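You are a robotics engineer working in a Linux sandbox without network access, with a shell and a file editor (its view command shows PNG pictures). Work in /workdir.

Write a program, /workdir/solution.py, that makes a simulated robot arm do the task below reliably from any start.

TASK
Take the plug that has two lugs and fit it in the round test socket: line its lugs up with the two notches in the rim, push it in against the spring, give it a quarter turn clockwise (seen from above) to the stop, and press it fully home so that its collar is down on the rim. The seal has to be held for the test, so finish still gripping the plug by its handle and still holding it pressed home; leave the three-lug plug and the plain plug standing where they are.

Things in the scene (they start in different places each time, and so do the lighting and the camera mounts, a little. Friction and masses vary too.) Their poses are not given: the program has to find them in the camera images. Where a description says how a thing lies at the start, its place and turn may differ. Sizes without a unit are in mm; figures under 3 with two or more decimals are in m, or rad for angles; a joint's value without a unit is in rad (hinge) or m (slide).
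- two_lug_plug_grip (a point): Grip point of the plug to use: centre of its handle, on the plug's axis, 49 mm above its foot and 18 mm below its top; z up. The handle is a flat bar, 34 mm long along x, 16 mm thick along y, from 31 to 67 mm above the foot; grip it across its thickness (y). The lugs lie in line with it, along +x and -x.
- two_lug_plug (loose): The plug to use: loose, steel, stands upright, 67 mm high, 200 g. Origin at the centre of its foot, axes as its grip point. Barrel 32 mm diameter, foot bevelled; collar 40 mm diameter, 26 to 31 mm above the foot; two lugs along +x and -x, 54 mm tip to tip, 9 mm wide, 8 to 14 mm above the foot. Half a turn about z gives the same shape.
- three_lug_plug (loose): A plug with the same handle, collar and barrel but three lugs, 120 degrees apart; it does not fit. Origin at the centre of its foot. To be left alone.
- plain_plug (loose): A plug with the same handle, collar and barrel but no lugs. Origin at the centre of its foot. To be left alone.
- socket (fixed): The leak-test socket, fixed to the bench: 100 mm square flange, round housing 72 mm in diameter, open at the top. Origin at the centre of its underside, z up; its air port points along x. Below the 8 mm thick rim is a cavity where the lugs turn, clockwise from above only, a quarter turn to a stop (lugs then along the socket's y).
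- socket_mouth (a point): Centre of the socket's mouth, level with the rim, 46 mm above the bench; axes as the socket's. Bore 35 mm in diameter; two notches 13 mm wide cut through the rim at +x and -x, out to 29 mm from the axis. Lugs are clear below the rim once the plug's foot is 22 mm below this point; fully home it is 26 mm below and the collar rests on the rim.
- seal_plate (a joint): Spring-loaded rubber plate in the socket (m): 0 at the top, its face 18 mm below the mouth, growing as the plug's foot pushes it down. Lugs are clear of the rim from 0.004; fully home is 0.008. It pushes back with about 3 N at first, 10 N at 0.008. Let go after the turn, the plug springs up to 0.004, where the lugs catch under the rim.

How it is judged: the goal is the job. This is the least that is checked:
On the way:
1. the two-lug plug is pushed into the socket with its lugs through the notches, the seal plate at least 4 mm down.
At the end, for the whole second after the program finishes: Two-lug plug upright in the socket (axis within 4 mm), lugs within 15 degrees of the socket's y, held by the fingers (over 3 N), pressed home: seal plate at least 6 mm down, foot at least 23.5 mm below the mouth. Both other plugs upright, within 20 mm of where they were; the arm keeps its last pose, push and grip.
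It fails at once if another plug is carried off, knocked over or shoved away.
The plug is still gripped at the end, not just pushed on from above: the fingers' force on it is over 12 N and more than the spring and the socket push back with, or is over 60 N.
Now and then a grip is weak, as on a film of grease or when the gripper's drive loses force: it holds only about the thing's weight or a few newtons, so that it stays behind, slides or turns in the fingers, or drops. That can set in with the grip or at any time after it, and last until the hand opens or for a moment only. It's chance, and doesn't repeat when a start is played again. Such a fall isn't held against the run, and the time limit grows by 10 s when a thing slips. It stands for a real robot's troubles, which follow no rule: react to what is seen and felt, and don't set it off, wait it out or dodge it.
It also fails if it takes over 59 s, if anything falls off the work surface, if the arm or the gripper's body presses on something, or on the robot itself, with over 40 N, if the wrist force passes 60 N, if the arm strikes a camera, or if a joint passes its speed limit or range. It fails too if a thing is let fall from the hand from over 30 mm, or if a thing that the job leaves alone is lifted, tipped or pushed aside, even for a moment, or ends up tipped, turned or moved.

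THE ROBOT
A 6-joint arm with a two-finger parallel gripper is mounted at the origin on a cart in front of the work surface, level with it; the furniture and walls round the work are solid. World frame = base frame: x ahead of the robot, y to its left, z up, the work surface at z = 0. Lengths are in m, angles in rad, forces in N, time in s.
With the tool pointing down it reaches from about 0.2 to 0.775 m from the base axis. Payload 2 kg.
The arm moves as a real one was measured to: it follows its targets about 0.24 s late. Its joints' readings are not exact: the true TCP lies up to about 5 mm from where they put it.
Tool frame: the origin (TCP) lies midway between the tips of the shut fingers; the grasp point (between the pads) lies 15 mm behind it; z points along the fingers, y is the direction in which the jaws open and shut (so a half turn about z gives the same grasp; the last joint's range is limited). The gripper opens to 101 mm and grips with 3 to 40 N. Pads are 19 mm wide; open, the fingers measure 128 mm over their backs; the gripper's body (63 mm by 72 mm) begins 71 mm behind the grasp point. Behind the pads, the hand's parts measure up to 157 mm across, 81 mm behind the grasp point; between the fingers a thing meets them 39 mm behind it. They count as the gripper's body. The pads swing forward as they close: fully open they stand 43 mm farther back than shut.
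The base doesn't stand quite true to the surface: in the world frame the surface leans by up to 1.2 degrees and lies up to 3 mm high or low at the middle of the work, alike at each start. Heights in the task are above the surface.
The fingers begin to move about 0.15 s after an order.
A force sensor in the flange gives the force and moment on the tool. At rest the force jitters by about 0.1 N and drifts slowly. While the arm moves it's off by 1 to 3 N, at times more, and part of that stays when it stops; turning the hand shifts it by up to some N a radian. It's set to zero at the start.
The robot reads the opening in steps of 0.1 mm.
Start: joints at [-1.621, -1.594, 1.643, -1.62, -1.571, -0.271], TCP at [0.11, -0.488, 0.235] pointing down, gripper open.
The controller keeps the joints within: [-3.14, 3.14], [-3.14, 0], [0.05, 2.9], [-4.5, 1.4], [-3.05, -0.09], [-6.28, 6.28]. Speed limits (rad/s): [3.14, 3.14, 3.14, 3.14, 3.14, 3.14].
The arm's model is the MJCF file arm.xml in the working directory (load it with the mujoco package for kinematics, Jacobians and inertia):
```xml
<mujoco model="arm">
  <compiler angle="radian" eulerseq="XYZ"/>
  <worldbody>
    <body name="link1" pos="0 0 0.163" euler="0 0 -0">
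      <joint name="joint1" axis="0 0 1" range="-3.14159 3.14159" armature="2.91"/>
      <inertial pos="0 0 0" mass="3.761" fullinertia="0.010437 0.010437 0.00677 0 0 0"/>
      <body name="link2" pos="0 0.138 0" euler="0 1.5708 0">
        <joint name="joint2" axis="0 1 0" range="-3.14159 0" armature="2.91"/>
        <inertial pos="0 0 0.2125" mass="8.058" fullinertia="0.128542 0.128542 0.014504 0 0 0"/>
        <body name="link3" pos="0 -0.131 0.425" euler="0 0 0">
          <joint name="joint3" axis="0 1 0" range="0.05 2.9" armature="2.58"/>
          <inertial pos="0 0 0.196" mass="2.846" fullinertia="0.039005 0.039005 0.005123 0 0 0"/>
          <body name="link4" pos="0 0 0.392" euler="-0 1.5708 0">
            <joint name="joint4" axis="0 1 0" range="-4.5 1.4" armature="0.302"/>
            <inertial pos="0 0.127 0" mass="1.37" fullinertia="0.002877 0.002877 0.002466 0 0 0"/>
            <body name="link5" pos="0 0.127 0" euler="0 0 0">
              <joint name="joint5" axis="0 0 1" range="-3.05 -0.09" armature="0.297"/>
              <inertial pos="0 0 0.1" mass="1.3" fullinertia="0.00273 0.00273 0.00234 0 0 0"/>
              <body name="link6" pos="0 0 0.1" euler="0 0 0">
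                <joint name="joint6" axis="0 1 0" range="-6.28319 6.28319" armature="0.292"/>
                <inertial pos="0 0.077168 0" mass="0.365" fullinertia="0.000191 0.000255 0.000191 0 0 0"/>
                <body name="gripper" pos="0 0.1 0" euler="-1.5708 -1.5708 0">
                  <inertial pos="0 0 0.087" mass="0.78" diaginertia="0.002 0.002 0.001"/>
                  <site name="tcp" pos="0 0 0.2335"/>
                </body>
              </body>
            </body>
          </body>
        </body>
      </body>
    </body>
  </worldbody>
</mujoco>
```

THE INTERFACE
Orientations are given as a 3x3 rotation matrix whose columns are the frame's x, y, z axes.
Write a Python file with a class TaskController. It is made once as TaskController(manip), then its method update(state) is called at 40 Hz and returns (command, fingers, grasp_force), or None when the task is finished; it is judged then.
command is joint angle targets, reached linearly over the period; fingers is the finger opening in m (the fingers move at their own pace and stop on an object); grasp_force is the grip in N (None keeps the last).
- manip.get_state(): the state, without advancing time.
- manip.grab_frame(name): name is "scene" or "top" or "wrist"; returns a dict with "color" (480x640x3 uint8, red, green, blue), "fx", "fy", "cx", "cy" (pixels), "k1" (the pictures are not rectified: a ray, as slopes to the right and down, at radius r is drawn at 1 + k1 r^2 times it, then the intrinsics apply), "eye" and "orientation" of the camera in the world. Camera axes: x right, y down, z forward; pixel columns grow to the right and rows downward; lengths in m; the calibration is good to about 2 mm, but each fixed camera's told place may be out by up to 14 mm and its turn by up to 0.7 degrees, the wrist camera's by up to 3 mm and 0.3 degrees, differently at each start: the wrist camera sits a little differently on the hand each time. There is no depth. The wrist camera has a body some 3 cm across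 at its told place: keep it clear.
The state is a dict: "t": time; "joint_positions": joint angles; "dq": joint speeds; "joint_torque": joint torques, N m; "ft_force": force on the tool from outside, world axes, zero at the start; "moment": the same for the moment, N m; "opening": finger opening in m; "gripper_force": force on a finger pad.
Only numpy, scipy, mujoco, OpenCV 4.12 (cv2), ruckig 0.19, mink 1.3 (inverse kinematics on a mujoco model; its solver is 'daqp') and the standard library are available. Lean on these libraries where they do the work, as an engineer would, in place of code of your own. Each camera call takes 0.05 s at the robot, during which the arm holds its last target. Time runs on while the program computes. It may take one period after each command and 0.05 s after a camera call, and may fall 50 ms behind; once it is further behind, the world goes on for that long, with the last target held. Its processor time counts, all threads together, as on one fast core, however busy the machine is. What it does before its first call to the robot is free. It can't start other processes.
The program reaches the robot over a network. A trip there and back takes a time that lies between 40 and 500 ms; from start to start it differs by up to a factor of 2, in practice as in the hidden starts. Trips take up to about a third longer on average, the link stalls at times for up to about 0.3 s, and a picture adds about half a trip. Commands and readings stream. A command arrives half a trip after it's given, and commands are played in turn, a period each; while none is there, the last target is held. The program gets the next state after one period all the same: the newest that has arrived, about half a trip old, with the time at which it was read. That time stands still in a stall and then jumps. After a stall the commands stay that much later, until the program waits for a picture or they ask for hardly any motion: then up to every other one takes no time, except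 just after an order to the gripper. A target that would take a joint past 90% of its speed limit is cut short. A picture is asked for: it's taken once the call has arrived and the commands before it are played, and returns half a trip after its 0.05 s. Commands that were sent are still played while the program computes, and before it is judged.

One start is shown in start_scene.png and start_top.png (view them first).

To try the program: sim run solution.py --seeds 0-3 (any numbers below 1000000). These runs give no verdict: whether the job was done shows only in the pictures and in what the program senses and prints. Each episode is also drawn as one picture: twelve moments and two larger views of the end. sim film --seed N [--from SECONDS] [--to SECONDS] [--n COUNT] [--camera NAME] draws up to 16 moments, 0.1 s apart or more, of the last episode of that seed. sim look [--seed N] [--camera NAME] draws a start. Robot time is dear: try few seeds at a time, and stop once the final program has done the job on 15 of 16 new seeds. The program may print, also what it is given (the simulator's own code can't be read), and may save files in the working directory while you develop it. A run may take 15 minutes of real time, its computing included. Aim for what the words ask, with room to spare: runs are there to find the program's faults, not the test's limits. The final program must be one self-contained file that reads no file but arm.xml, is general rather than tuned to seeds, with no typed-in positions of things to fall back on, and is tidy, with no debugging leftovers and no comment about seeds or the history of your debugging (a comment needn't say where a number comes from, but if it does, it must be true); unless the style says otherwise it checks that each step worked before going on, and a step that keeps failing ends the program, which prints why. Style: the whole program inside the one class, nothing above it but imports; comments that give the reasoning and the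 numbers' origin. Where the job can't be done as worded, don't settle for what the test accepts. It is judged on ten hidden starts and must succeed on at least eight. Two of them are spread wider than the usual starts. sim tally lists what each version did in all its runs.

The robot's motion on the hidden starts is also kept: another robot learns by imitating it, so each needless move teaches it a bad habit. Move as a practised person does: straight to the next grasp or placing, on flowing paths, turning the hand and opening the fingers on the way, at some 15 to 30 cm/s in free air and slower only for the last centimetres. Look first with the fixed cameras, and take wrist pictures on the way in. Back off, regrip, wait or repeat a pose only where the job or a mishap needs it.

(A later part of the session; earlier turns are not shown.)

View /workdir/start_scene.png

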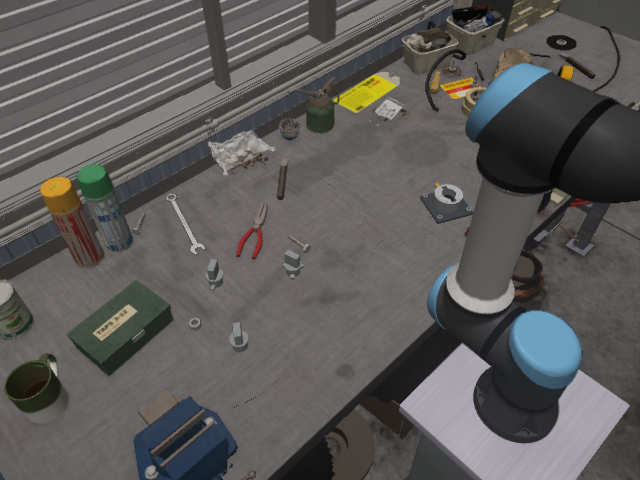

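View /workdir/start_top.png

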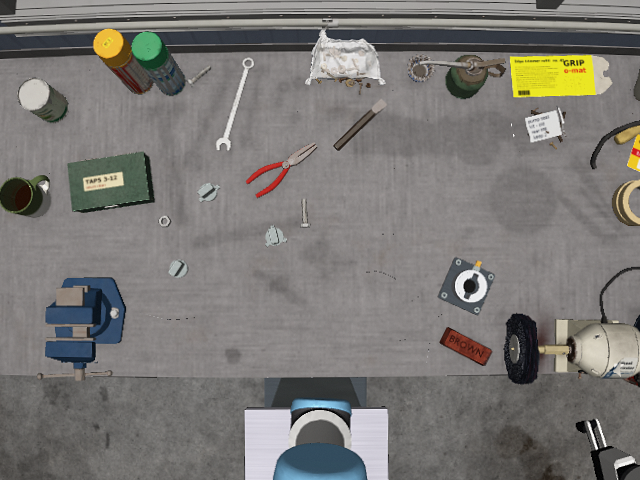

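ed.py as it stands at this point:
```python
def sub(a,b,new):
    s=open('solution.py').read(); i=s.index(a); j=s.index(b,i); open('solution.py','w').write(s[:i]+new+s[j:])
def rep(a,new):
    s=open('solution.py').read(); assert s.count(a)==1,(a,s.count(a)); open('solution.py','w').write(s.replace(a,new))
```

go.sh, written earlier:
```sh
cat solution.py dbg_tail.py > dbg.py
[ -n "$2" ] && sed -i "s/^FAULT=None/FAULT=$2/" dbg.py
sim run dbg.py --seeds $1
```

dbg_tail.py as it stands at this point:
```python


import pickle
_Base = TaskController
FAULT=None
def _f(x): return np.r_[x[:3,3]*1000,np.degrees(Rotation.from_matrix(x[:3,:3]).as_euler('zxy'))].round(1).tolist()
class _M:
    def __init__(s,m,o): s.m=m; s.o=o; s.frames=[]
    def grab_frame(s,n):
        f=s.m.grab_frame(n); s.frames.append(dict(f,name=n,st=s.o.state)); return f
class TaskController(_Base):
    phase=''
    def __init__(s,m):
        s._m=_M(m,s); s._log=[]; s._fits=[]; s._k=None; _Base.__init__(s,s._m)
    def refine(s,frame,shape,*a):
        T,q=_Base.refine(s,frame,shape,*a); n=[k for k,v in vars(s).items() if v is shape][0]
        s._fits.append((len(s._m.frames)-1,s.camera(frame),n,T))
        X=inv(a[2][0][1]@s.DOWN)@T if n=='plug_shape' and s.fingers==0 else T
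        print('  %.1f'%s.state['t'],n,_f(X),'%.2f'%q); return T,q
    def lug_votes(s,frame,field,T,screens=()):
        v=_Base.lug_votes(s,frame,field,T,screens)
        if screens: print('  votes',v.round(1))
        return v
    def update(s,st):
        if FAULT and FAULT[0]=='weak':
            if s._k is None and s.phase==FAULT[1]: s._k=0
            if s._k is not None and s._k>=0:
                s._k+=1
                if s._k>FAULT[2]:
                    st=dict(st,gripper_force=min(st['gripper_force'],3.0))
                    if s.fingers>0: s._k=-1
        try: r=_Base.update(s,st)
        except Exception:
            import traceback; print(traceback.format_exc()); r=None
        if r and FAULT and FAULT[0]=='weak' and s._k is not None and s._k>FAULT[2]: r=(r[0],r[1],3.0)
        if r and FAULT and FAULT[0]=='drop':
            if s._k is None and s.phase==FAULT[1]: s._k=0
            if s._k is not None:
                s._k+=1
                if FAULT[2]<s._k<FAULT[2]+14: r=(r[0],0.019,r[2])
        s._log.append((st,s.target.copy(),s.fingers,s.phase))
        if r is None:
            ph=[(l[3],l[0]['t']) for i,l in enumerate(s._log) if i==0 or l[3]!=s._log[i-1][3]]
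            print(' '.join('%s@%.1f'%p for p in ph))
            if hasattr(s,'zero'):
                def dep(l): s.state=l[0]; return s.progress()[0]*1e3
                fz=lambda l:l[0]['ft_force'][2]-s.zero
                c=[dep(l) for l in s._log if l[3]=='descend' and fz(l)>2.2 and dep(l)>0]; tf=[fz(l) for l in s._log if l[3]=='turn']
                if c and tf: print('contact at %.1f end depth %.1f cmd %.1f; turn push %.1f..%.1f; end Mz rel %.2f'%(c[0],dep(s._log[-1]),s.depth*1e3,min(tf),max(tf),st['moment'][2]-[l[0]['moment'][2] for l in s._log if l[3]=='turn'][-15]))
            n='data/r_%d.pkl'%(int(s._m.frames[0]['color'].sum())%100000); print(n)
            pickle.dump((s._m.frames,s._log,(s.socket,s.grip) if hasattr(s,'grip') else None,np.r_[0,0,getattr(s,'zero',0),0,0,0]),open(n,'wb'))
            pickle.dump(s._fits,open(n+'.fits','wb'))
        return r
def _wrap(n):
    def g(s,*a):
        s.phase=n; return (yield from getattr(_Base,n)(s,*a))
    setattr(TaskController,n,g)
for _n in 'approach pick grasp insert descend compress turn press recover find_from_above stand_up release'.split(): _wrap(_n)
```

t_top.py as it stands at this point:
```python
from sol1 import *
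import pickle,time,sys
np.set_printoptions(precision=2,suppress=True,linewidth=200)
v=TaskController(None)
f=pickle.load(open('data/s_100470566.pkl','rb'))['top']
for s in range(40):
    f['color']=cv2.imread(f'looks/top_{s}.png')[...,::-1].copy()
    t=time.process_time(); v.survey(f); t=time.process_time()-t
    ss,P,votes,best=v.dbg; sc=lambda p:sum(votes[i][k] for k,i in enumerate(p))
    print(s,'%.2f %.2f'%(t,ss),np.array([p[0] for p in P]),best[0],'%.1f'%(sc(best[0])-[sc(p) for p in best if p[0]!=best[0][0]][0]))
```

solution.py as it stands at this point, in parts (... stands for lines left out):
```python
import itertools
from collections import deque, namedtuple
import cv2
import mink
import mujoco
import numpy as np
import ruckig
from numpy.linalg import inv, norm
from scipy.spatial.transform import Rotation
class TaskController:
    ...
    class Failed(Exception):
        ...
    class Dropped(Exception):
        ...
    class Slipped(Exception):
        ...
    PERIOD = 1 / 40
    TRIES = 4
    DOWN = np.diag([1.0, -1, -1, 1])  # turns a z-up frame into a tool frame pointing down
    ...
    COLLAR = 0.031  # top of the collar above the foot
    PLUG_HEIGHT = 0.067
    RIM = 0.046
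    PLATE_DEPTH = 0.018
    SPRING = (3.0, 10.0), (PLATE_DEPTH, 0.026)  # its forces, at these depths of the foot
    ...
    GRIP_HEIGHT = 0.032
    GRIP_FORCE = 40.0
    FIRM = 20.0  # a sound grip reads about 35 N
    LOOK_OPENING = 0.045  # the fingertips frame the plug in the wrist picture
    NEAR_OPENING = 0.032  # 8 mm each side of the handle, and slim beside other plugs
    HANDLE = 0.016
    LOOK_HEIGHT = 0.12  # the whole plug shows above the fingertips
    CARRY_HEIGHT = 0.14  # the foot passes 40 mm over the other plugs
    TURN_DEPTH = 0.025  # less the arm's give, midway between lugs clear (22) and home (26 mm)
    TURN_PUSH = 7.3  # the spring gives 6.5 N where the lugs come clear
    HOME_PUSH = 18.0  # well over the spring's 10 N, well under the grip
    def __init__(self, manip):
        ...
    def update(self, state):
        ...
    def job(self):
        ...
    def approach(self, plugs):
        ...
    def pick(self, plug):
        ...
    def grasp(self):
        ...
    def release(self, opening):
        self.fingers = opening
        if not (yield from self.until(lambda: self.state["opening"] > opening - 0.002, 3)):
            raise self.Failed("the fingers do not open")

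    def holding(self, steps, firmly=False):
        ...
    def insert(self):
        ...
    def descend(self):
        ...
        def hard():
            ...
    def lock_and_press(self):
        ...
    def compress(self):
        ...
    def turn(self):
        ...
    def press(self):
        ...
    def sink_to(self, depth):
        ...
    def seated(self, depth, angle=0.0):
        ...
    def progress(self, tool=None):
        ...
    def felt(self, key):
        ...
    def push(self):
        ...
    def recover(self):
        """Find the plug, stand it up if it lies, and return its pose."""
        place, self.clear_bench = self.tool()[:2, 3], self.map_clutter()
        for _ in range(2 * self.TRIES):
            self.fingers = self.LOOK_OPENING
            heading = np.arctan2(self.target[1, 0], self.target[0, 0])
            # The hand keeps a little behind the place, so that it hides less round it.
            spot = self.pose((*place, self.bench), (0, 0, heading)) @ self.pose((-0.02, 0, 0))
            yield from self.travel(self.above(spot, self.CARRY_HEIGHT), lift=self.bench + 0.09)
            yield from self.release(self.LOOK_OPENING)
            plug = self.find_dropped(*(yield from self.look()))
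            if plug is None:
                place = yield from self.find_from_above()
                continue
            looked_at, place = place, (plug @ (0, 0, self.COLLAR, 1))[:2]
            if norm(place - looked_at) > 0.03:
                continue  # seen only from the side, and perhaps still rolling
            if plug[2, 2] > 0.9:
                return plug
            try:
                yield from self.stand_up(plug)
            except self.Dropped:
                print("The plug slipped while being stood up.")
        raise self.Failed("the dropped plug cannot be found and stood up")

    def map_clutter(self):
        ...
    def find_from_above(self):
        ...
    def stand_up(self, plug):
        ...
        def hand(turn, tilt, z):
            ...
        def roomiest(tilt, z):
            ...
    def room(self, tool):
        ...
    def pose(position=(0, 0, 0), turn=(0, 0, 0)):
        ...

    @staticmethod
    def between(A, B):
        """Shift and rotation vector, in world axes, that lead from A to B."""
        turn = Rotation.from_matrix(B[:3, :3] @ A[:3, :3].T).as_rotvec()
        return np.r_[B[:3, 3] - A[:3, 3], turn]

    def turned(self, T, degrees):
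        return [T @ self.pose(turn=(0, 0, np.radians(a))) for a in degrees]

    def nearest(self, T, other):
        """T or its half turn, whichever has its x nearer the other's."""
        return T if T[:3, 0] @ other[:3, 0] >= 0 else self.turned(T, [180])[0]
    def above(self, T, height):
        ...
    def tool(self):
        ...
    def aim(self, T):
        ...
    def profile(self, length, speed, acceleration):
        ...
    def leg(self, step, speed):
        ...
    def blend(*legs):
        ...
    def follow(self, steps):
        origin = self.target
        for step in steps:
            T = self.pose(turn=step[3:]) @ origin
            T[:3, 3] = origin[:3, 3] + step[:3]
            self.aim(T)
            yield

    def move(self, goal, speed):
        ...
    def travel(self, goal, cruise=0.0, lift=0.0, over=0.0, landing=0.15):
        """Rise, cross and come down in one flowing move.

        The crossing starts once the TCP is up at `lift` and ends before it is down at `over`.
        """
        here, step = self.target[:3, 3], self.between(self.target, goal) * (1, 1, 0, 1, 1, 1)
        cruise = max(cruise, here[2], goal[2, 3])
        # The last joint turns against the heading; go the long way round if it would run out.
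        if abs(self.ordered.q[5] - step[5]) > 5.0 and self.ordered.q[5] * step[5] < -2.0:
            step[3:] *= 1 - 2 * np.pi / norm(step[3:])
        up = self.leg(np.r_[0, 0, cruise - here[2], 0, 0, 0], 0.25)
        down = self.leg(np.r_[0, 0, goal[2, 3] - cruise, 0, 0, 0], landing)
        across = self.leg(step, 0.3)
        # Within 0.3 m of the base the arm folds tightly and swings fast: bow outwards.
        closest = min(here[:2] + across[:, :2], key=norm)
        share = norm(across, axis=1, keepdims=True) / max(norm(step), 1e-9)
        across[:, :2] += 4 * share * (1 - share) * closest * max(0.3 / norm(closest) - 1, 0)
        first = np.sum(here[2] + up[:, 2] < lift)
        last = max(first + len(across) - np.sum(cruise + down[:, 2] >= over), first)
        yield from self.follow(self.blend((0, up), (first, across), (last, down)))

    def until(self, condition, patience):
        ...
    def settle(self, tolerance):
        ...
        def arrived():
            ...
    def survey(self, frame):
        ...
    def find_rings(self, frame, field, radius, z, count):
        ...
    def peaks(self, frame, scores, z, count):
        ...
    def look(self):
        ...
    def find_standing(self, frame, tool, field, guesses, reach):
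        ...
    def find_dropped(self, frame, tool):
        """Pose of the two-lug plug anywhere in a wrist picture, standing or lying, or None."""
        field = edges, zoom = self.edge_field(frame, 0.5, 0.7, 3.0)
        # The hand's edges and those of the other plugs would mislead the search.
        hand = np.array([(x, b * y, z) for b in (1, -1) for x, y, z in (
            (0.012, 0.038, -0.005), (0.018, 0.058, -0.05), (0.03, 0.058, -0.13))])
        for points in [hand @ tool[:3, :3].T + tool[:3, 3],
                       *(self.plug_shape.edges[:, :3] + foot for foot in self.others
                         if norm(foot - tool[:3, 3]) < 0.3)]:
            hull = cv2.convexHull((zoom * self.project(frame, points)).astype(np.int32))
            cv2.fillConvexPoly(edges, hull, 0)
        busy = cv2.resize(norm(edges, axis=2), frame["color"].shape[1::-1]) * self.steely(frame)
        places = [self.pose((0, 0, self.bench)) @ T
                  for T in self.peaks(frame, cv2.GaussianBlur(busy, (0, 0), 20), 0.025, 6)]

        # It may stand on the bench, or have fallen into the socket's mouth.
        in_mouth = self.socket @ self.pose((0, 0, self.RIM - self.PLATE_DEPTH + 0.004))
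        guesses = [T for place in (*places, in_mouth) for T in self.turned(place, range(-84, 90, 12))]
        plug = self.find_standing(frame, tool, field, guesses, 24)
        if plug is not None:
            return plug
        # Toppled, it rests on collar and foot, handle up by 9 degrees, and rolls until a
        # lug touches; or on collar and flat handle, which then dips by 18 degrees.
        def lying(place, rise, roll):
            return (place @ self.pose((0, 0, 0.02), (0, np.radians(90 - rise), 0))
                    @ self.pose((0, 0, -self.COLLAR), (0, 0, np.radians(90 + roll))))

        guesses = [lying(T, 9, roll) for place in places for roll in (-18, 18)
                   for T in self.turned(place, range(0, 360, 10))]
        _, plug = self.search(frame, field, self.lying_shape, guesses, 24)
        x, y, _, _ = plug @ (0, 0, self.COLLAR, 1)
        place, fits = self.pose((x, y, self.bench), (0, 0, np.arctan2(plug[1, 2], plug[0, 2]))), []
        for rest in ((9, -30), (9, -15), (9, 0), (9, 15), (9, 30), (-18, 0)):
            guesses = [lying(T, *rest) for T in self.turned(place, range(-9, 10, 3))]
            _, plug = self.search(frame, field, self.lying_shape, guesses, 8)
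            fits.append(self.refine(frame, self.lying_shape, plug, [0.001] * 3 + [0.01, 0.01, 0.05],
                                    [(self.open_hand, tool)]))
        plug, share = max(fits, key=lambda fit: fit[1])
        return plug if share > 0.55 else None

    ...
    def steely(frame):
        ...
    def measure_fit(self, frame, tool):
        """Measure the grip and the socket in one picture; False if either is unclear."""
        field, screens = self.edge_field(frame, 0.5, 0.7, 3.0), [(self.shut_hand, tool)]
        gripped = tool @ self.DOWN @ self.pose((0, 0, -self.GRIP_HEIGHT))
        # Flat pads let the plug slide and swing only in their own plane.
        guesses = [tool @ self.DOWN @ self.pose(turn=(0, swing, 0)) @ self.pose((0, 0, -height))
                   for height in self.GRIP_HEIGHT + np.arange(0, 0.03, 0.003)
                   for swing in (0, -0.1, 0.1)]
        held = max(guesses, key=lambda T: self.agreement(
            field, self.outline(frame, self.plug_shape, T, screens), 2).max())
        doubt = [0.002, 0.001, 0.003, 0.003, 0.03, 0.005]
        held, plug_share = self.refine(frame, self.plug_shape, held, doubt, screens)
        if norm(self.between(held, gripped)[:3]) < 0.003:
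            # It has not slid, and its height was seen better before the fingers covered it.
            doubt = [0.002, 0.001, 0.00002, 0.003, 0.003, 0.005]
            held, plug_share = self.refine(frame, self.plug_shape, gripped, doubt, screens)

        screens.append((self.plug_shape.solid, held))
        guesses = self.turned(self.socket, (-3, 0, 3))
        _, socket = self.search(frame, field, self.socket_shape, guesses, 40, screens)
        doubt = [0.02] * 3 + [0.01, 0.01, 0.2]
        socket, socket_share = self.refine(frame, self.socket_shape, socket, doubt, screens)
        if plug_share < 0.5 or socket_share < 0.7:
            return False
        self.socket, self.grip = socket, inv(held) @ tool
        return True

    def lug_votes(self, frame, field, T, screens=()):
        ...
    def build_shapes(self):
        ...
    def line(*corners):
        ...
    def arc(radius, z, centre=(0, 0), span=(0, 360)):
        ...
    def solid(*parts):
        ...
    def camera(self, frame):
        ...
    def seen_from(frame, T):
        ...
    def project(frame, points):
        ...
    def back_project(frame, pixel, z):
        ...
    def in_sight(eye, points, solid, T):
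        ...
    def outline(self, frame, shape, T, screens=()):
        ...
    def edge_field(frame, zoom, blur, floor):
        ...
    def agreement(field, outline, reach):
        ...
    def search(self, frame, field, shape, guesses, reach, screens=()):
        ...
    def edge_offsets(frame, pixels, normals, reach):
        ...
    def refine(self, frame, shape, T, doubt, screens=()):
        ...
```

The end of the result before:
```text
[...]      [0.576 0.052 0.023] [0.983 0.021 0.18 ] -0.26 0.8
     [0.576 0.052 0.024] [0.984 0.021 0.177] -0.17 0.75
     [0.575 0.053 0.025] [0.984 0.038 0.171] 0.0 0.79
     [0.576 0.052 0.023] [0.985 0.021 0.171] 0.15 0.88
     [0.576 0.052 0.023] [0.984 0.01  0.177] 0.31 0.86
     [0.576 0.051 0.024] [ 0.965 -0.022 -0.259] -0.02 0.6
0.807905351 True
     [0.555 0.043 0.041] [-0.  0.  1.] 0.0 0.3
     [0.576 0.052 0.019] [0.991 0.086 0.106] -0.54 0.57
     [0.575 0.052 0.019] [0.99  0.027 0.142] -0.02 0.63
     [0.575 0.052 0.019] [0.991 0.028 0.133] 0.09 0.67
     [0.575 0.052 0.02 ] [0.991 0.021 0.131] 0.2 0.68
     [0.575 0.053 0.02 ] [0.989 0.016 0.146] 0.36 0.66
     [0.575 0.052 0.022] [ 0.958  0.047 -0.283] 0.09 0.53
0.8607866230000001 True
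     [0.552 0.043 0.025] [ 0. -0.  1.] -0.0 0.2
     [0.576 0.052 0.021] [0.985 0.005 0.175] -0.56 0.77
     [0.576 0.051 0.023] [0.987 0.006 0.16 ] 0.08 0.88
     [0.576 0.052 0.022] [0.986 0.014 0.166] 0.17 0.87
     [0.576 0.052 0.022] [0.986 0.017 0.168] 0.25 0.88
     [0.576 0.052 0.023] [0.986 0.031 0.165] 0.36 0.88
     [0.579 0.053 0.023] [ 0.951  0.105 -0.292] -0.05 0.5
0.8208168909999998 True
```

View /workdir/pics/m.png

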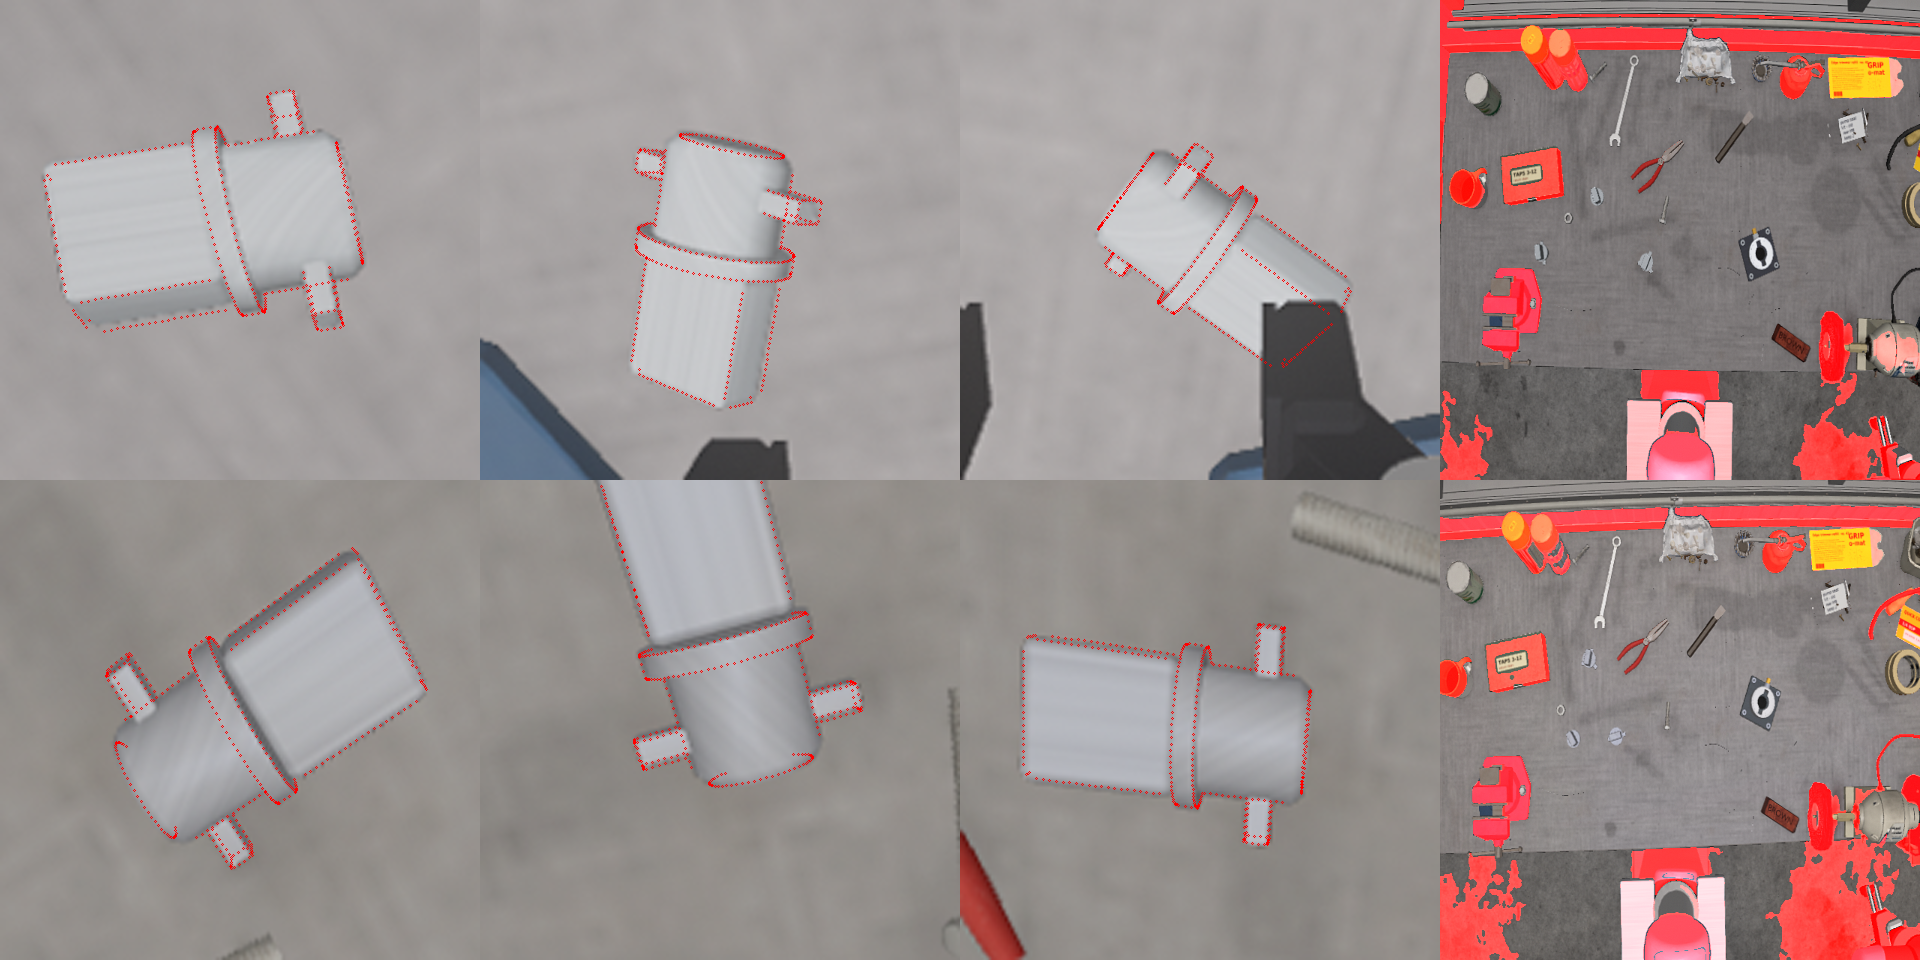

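```bash
cd /workdir; python - <<'E'
from ed import *
rep("return plug if share > 0.55 else None","return plug if share > 0.6 else None")
sub('        """Shift and rotation vector','    def turned','''        """Shift, tilt about x and y, and then turn about z, that lead from A to B (world axes)."""
        rotation = Rotation.from_matrix(B[:3, :3] @ A[:3, :3].T)
        turn = 2 * np.arctan2(*rotation.as_quat(canonical=True)[2:])
        tilt = (Rotation.from_rotvec((0, 0, -turn)) * rotation).as_rotvec()
        return np.r_[B[:3, 3] - A[:3, 3], tilt[:2], turn]

''')
rep("T = self.pose(turn=step[3:]) @ origin","T = self.pose(turn=(0, 0, step[5])) @ self.pose(turn=(*step[3:5], 0)) @ origin")
sub("        # The last joint turns against","        up = self.leg",'''        # The last joint runs against the turn, and must keep a quarter turn in hand.
        last_joint = self.ordered.q[5] - step[5]
        if abs(last_joint) > 4.4 and abs(step[5]) > 0.2:
            step[5] += 2 * np.pi * np.sign(last_joint)
''')
E
sed -i 's/        s._log.append((st,/        if st["t"]>57: r=None\n        s._log.append((st,/' dbg_tail.py
(sh go.sh 8 "('drop','insert',45)"; sh go.sh 9 "('drop','insert',38)"; sh go.sh 11 "('drop','insert',0)";  sh go.sh 12 "('drop','descend',22)") | grep -v lying_shape
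```

```text
seed 8: ran (57.13 s, 3.01 s of it while the program computed)
  peaks (forces smoothed over 0.04 s; joint_speed as a share of its limit): {'wrist_N': 25.2, 'joint_speed': 0.65}
  printed:
      4.3 fingertip_shape [-0.8, -0.5, 0.2, -0.0, 0.1, 0.0] 1.00
      4.3 plug_shape [493.3, 118.5, 2.3, 65.0, -0.2, -0.1] 0.94
      votes [8.4 0.1 0. ]
    The plug is not in the fingers: looking for it.
      9.5 plug_shape [437.7, -137.3, 8.9, 18.8, -0.1, 0.0] 0.37
      votes [-14.4 -15.3   0. ]
      11.6 plug_shape [504.8, -62.6, 22.1, -75.4, 0.0, -0.0] 0.43
      votes [ -9.6 -10.7   0. ]
      18.2 plug_shape [457.9, -150.0, 4.5, -70.3, 0.0, 0.1] 0.36
      votes [-10.1 -17.1   0. ]
      30.1 plug_shape [446.8, -143.8, 0.7, -70.4, 0.0, 0.0] 0.38
      votes [ -8.2 -12.9   0. ]
      40.7 plug_shape [491.6, -74.6, 1.5, 37.9, -0.0, -0.2] 0.96
      votes [10.9 -3.1  0. ]
      45.7 plug_shape [0.7, -0.4, -28.9, -0.2, -0.3, 0.8] 0.87
      45.7 socket_shape [422.0, -188.3, 3.7, -160.7, -0.0, 0.1] 0.96
    Home: turned 91 degrees, pressing with 19 N, gripping with 40 N.
    approach@0.0 pick@4.3 grasp@6.0 insert@6.5 recover@8.4 release@9.2 find_from_above@11.6 release@17.8 stand_up@18.2 grasp@23.6 release@28.3 stand_up@30.1 grasp@33.7 release@38.3 pick@40.7 grasp@43.4 insert@44.0 descend@45.7 compress@49.5 turn@49.6 press@52.6
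    contact at 16.2 end depth 24.3 cmd 25.2; turn push 7.3..9.2; end Mz rel -0.06
    data/r_51348.pkl
seed 8 drawn, picture: /workdir/pics/film_16_8.png
1 run
seed 9: ran (49.43 s, 2.02 s of it while the program computed)
  peaks (forces smoothed over 0.04 s; joint_speed as a share of its limit): {'wrist_N': 19.18, 'joint_speed': 0.86}
  printed:
      4.8 fingertip_shape [0.1, 1.7, -0.2, -0.1, 0.1, 0.0] 1.00
      4.8 plug_shape [481.3, 419.1, 2.0, 10.8, -0.2, -0.1] 0.99
      votes [ 6.7 -3.8  0. ]
    The plug is not in the fingers: looking for it.
      9.6 plug_shape [523.4, 293.8, 8.5, -43.8, -0.0, 0.0] 0.23
      votes [ -7.6 -12.2   0. ]
      11.2 plug_shape [523.9, 285.1, 0.3, 54.9, -0.0, 0.0] 0.35
      votes [ -8.  -10.8   0. ]
      21.9 plug_shape [544.4, 284.1, -0.0, -75.4, -0.0, -0.1] 0.55
      votes [ -3.5 -12.3   0. ]
      32.7 plug_shape [530.8, 277.9, 1.4, 89.1, 0.0, -0.1] 0.92
      votes [12.4 -0.3  0. ]
      38.8 plug_shape [0.5, -0.1, -29.7, -0.2, -0.1, 0.8] 0.98
      38.8 plug_shape [0.0, 0.1, -32.0, -0.2, -0.3, 0.2] 0.91
      38.8 socket_shape [485.6, -237.2, 4.6, 18.6, -0.4, -1.0] 0.96
    Home: turned 92 degrees, pressing with 19 N, gripping with 40 N.
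    approach@0.0 pick@4.8 grasp@6.3 insert@6.8 recover@8.4 release@9.3 stand_up@11.2 grasp@15.6 release@20.1 stand_up@21.9 grasp@25.3 release@30.5 pick@32.7 grasp@35.2 insert@35.7 descend@38.8 compress@42.5 turn@42.6 press@45.5
    contact at 19.5 end depth 27.5 cmd 28.6; turn push 6.5..9.6; end Mz rel -0.08
    data/r_13421.pkl
seed 9 drawn, picture: /workdir/pics/film_17_9.png
1 run
seed 11: ran (20.32 s, 0.43 s of it while the program computed)
  peaks (forces smoothed over 0.04 s; joint_speed as a share of its limit): {'wrist_N': 17.11, 'joint_speed': 0.38}
  printed:
      4.7 fingertip_shape [-2.7, 1.4, 1.5, -0.0, 0.1, 0.0] 1.00
      4.7 plug_shape [601.0, 264.1, 3.0, -13.8, -0.2, -0.0] 0.94
      votes [ 9.2 -2.7  0. ]
      9.8 plug_shape [0.4, -0.0, -58.5, -0.1, -0.1, -0.3] 0.95
      9.8 socket_shape [378.4, -209.7, 2.7, -32.7, -0.7, 0.1] 0.99
    Home: turned 92 degrees, pressing with 17 N, gripping with 40 N.
    approach@0.0 pick@4.7 grasp@6.3 insert@6.8 descend@9.8 compress@13.2 turn@13.4 press@16.4
    contact at 18.7 end depth 26.8 cmd 27.6; turn push 7.4..9.2; end Mz rel -0.07
    data/r_22066.pkl
seed 11 drawn, picture: /workdir/pics/film_18_11.png
1 run
seed 12: ran (20.81 s, 0.3 s of it while the program computed)
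  peaks (forces smoothed over 0.04 s; joint_speed as a share of its limit): {'wrist_N': 15.68, 'joint_speed': 0.39}
  printed:
      4.1 fingertip_shape [1.0, 0.2, -0.7, -0.1, 0.1, 0.0] 1.00
      4.1 plug_shape [400.5, 214.5, 1.6, -11.5, 0.0, -0.1] 0.94
      votes [ 9.7 -0.4  0. ]
      8.7 plug_shape [0.9, -0.2, -30.6, -0.2, -0.1, 0.4] 0.91
      8.7 plug_shape [0.6, -0.1, -32.0, -0.1, -0.2, -0.0] 0.91
      8.7 socket_shape [543.0, -165.6, 5.2, -22.6, -0.6, -0.6] 1.00
    Gripping again, as the grip has gone slack.
    Home: turned 92 degrees, pressing with 16 N, gripping with 38 N.
    approach@0.0 pick@4.1 grasp@5.6 insert@6.1 descend@8.7 release@10.4 grasp@11.6 compress@12.0 turn@14.2 press@17.1
    contact at 0.7 end depth 25.8 cmd 26.6; turn push 7.1..9.5; end Mz rel -0.22
    data/r_67169.pkl
seed 12 drawn, picture: /workdir/pics/film_19_12.png
1 run
```

```bash
cd /workdir; python - <<'E'
import pickle,numpy as np,cv2
from solution import *
c=TaskController(None); tiles=[]
for id in ('51348','13421'):
    fr=pickle.load(open(f'data/r_{id}.pkl','rb'))[0]; fits=pickle.load(open(f'data/r_{id}.pkl.fits','rb'))
    for i in sorted({f[0] for f in fits})[1:-1]:
        im=fr[i]['color'][...,::-1].copy(); _,C,n,T=[f for f in fits if f[0]==i][:4][-1]
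        print(i,n,(T@(0,0,.031,1)).round(3),T[:3,2].round(2))
        for u in c.outline(c.seen_from(fr[i],C),getattr(c,n),T)[1][::2]: cv2.circle(im,tuple(u.round().astype(int).tolist()),0,(0,0,255))
        tiles.append(im)
cv2.imwrite('pics/m.png',np.vstack([np.hstack(tiles[i:i+3]) for i in range(0,9,3)]))
E
```

View /workdir/pics/m.png

```text
3 lying_shape [ 0.496 -0.079  0.018  1.   ] [ 0.18 -0.98  0.1 ]
4 lying_shape [ 0.467 -0.21   0.022  1.   ] [-0.07  0.98  0.16]
6 lying_shape [ 0.495 -0.078  0.019  1.   ] [ 0.11 -0.98  0.14]
7 lying_shape [ 0.498 -0.074  0.02   1.   ] [0.77 0.61 0.16]
8 plug_shape [ 0.491 -0.075  0.033  1.   ] [-0.  0.  1.]
3 lying_shape [0.531 0.278 0.017 1.   ] [ 0.69 -0.71  0.09]
4 lying_shape [0.53  0.277 0.018 1.   ] [ 0.73 -0.68  0.11]
5 lying_shape [0.526 0.276 0.02  1.   ] [-0.96 -0.23  0.15]
6 plug_shape [0.531 0.278 0.032 1.   ] [-0. -0.  1.]
```

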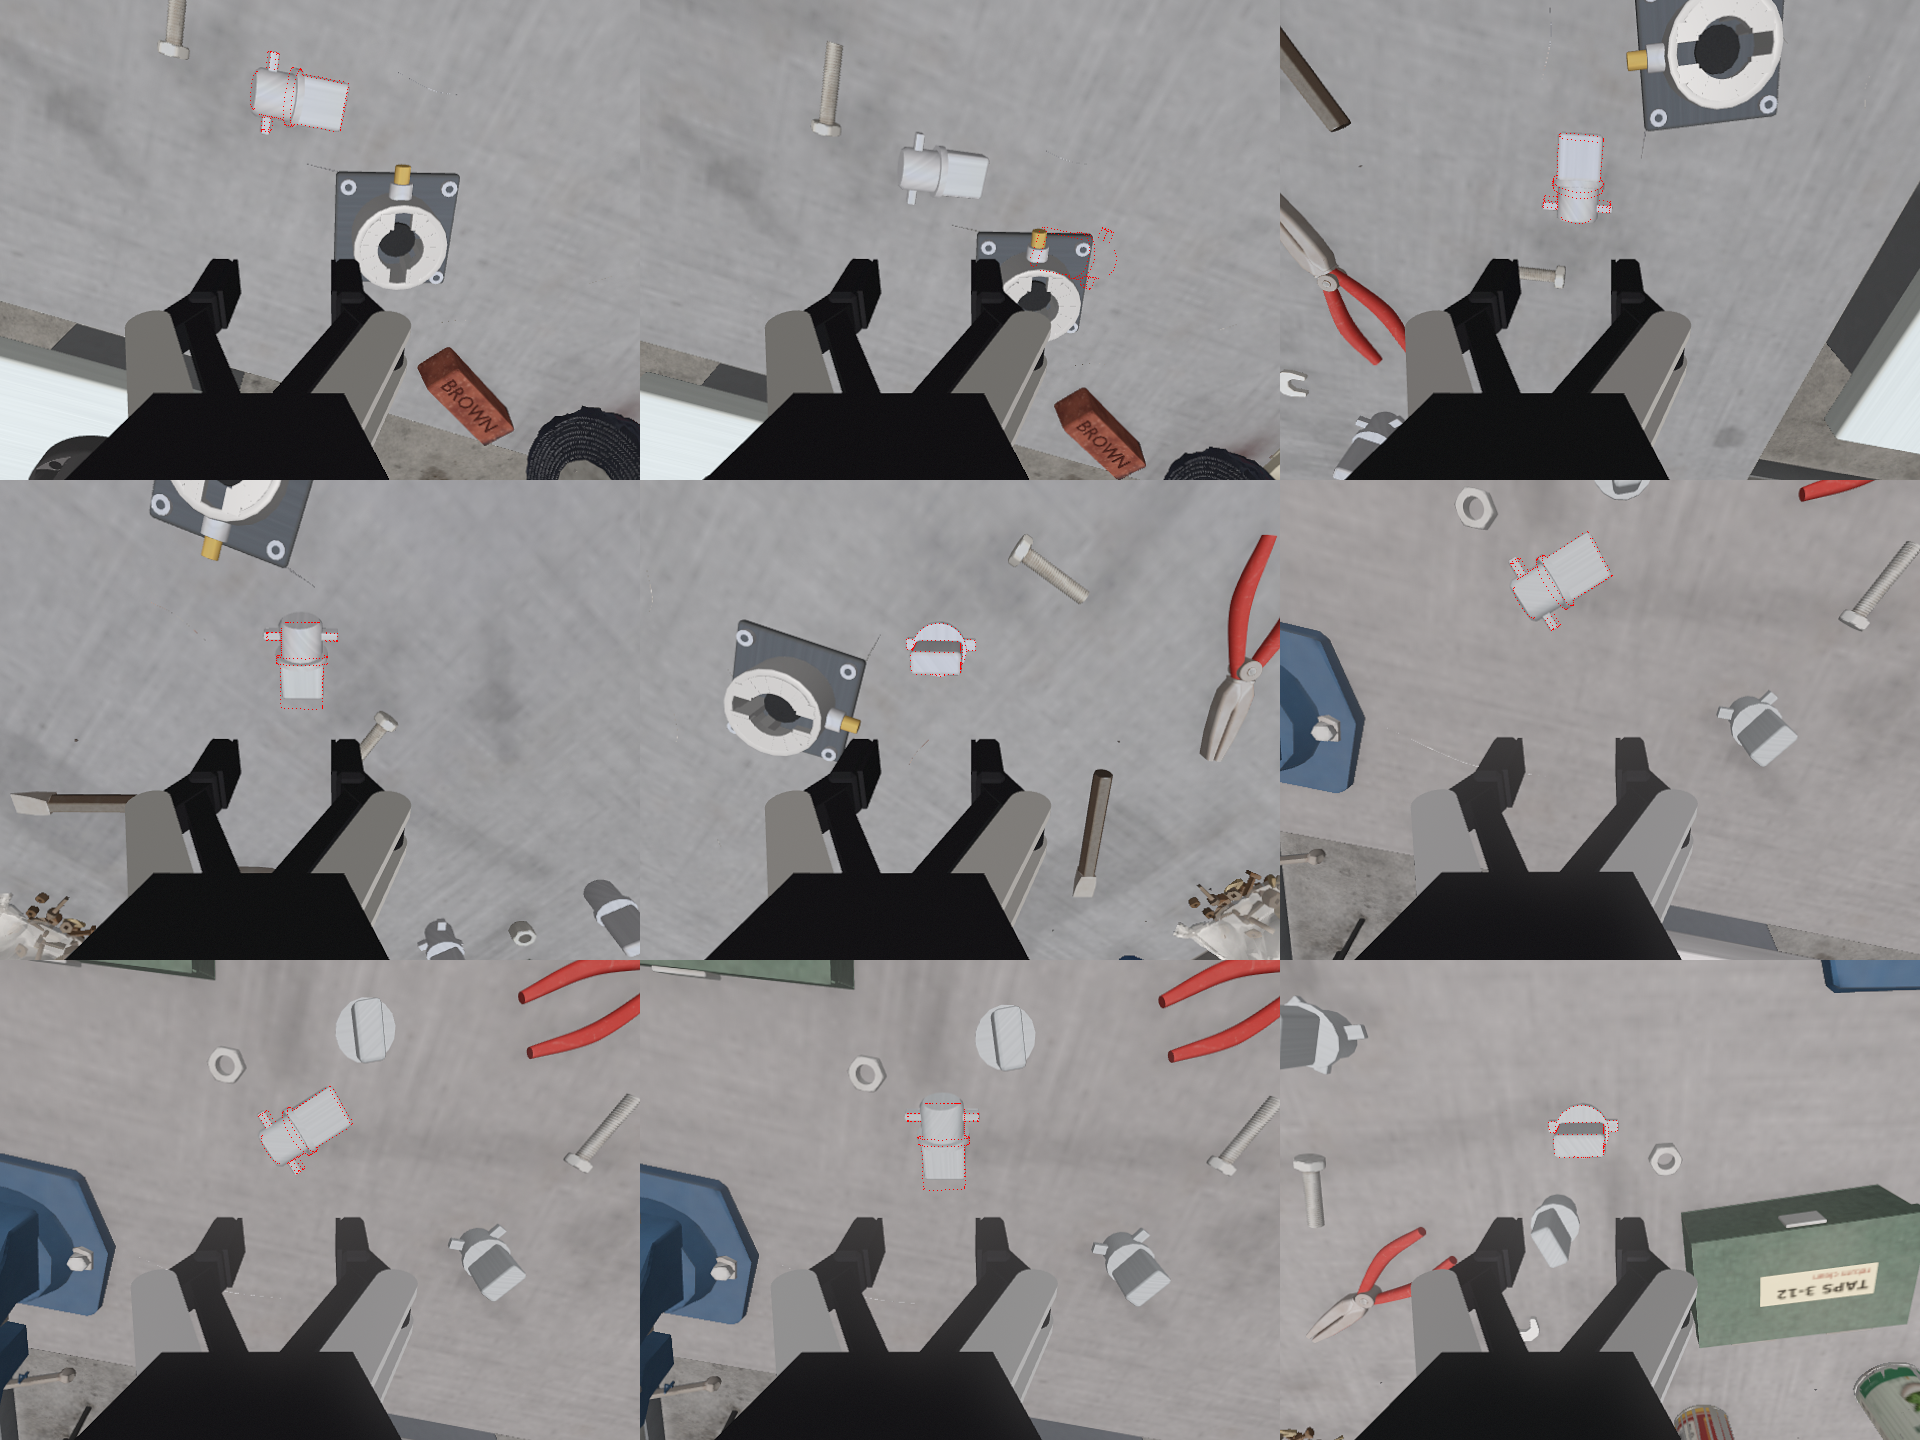

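```bash
cd /workdir; python - <<'E'
from ed import *
rep('''        guesses = [lying(T, 9, roll) for place in places for roll in (-18, 18)
''','''        guesses = [lying(T, *rest) for place in places for rest in ((9, -18), (9, 18), (-18, 0))
''')
rep("if norm(place - looked_at) > 0.03:","if norm(place - looked_at) > 0.05:")
rep('''        for _ in range(2 * self.TRIES):
            self.fingers = self.LOOK_OPENING
''','''        for _ in range(2 * self.TRIES):
            self.fingers = max(self.fingers, self.LOOK_OPENING)
''')
rep('lambda: self.state["opening"] > opening - 0.002, 3','lambda: abs(self.state["opening"] - opening) < 0.002, 3')
rep('''            self.aim(T)
            yield

    def move''','''            before = self.ordered.q
            self.aim(T)
            # No joint is asked for over 2 rad/s, well under its limit.
            periods = int(np.abs(self.ordered.q - before).max() / (2.0 * self.PERIOD)) + 1
            for q in np.linspace(before, self.ordered.q, periods + 1)[1:]:
                self.ordered.update(q)
                yield

    def move''')
rep('''        if norm(self.between(held, gripped)[:3]) < 0.003:
''','''        aside, _, up = (inv(gripped) @ held)[:3, 3]
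        if abs(aside) < 0.002 and up > -0.002:
''')
rep("for swing in (0, -0.1, 0.1)]","for swing in (0, -0.1, 0.1, -0.2, 0.2)]")
E
for s in $(seq 40 119); do p=$(sim look --seed $s --camera top | cut -d' ' -f2); mv $p looks/top_$s.png; done
cat > t_top.py <<'E'
from solution import *
import pickle
v=TaskController(None); D=pickle.load(open('data/s_100470566.pkl','rb')); f=dict(D['top'])
tiles=[];S=[];P=[]
for s in range(120):
    f['color']=cv2.imread(f'looks/top_{s}.png')[...,::-1].copy()
    so,pl=v.survey(f); S.append([*so[:2,3],(np.degrees(np.arctan2(so[1,0],so[0,0]))+90)%180-90]); P+=[[*p[:2,3],min(norm(p[:3,3]-q[:3,3]) for q in pl if q is not p)] for p in pl]
    c=v.project(f,pl[0][None,:3,3]+[0,0,.03])[0].round().astype(int)-18
    tiles.append(cv2.resize(f['color'][c[1]:c[1]+36,c[0]:c[0]+36,::-1],None,fx=3.5,fy=3.5,interpolation=cv2.INTER_CUBIC))
S=np.array(S);print(S.min(0),S.max(0),np.min(P,0),np.max(P,0)); print(S[np.argsort(np.hypot(S[:,0]-.3,S[:,1]+.4))[:4]])
cv2.imwrite('pics/m.png',np.vstack([np.hstack(tiles[i:i+15]) for i in range(0,120,15)]))
for z in (.08,.1,.12,.14,.16): print(z,v.back_project(D['top'],(531,335),z),v.back_project(D['wrist'],(82,198),z),v.back_project(D['top'],(516,301),z),v.back_project(D['top'],(516,370),z))
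E
python t_top.py
```

View /workdir/pics/m.png

```text
[  0.32660281  -0.37457772 -34.        ] [6.33795920e-01 4.56752283e-03 3.20000000e+01] [ 0.34152184 -0.02651829  0.07007159] [0.66970032 0.43526902 0.31167334]
[[  0.43141607  -0.31953762 -12.        ]
 [  0.39474216  -0.25590432  16.        ]
 [  0.34474469  -0.21430041 -18.        ]
 [  0.39320495  -0.22739303  -8.        ]]
0.08 [ 0.27709713 -0.45095028  0.08      ] [ 0.29878283 -0.43395494  0.08      ] [ 0.35060614 -0.41956998  0.08      ] [ 0.20337531 -0.41679995  0.08      ]
0.1 [ 0.27977591 -0.44367763  0.1       ] [ 0.28724787 -0.44296975  0.1       ] [ 0.35214394 -0.4127844   0.1       ] [ 0.20719839 -0.41005737  0.1       ]
0.12 [ 0.28245469 -0.43640497  0.12      ] [ 0.2757129  -0.45198457  0.12      ] [ 0.35368173 -0.40599883  0.12      ] [ 0.21102147 -0.40331479  0.12      ]
0.14 [ 0.28513348 -0.42913232  0.14      ] [ 0.26417794 -0.46099938  0.14      ] [ 0.35521952 -0.39921325  0.14      ] [ 0.21484454 -0.39657221  0.14      ]
0.16 [ 0.28781226 -0.42185966  0.16      ] [ 0.25264297 -0.47001419  0.16      ] [ 0.35675732 -0.39242767  0.16      ] [ 0.21866762 -0.38982962  0.16      ]
```

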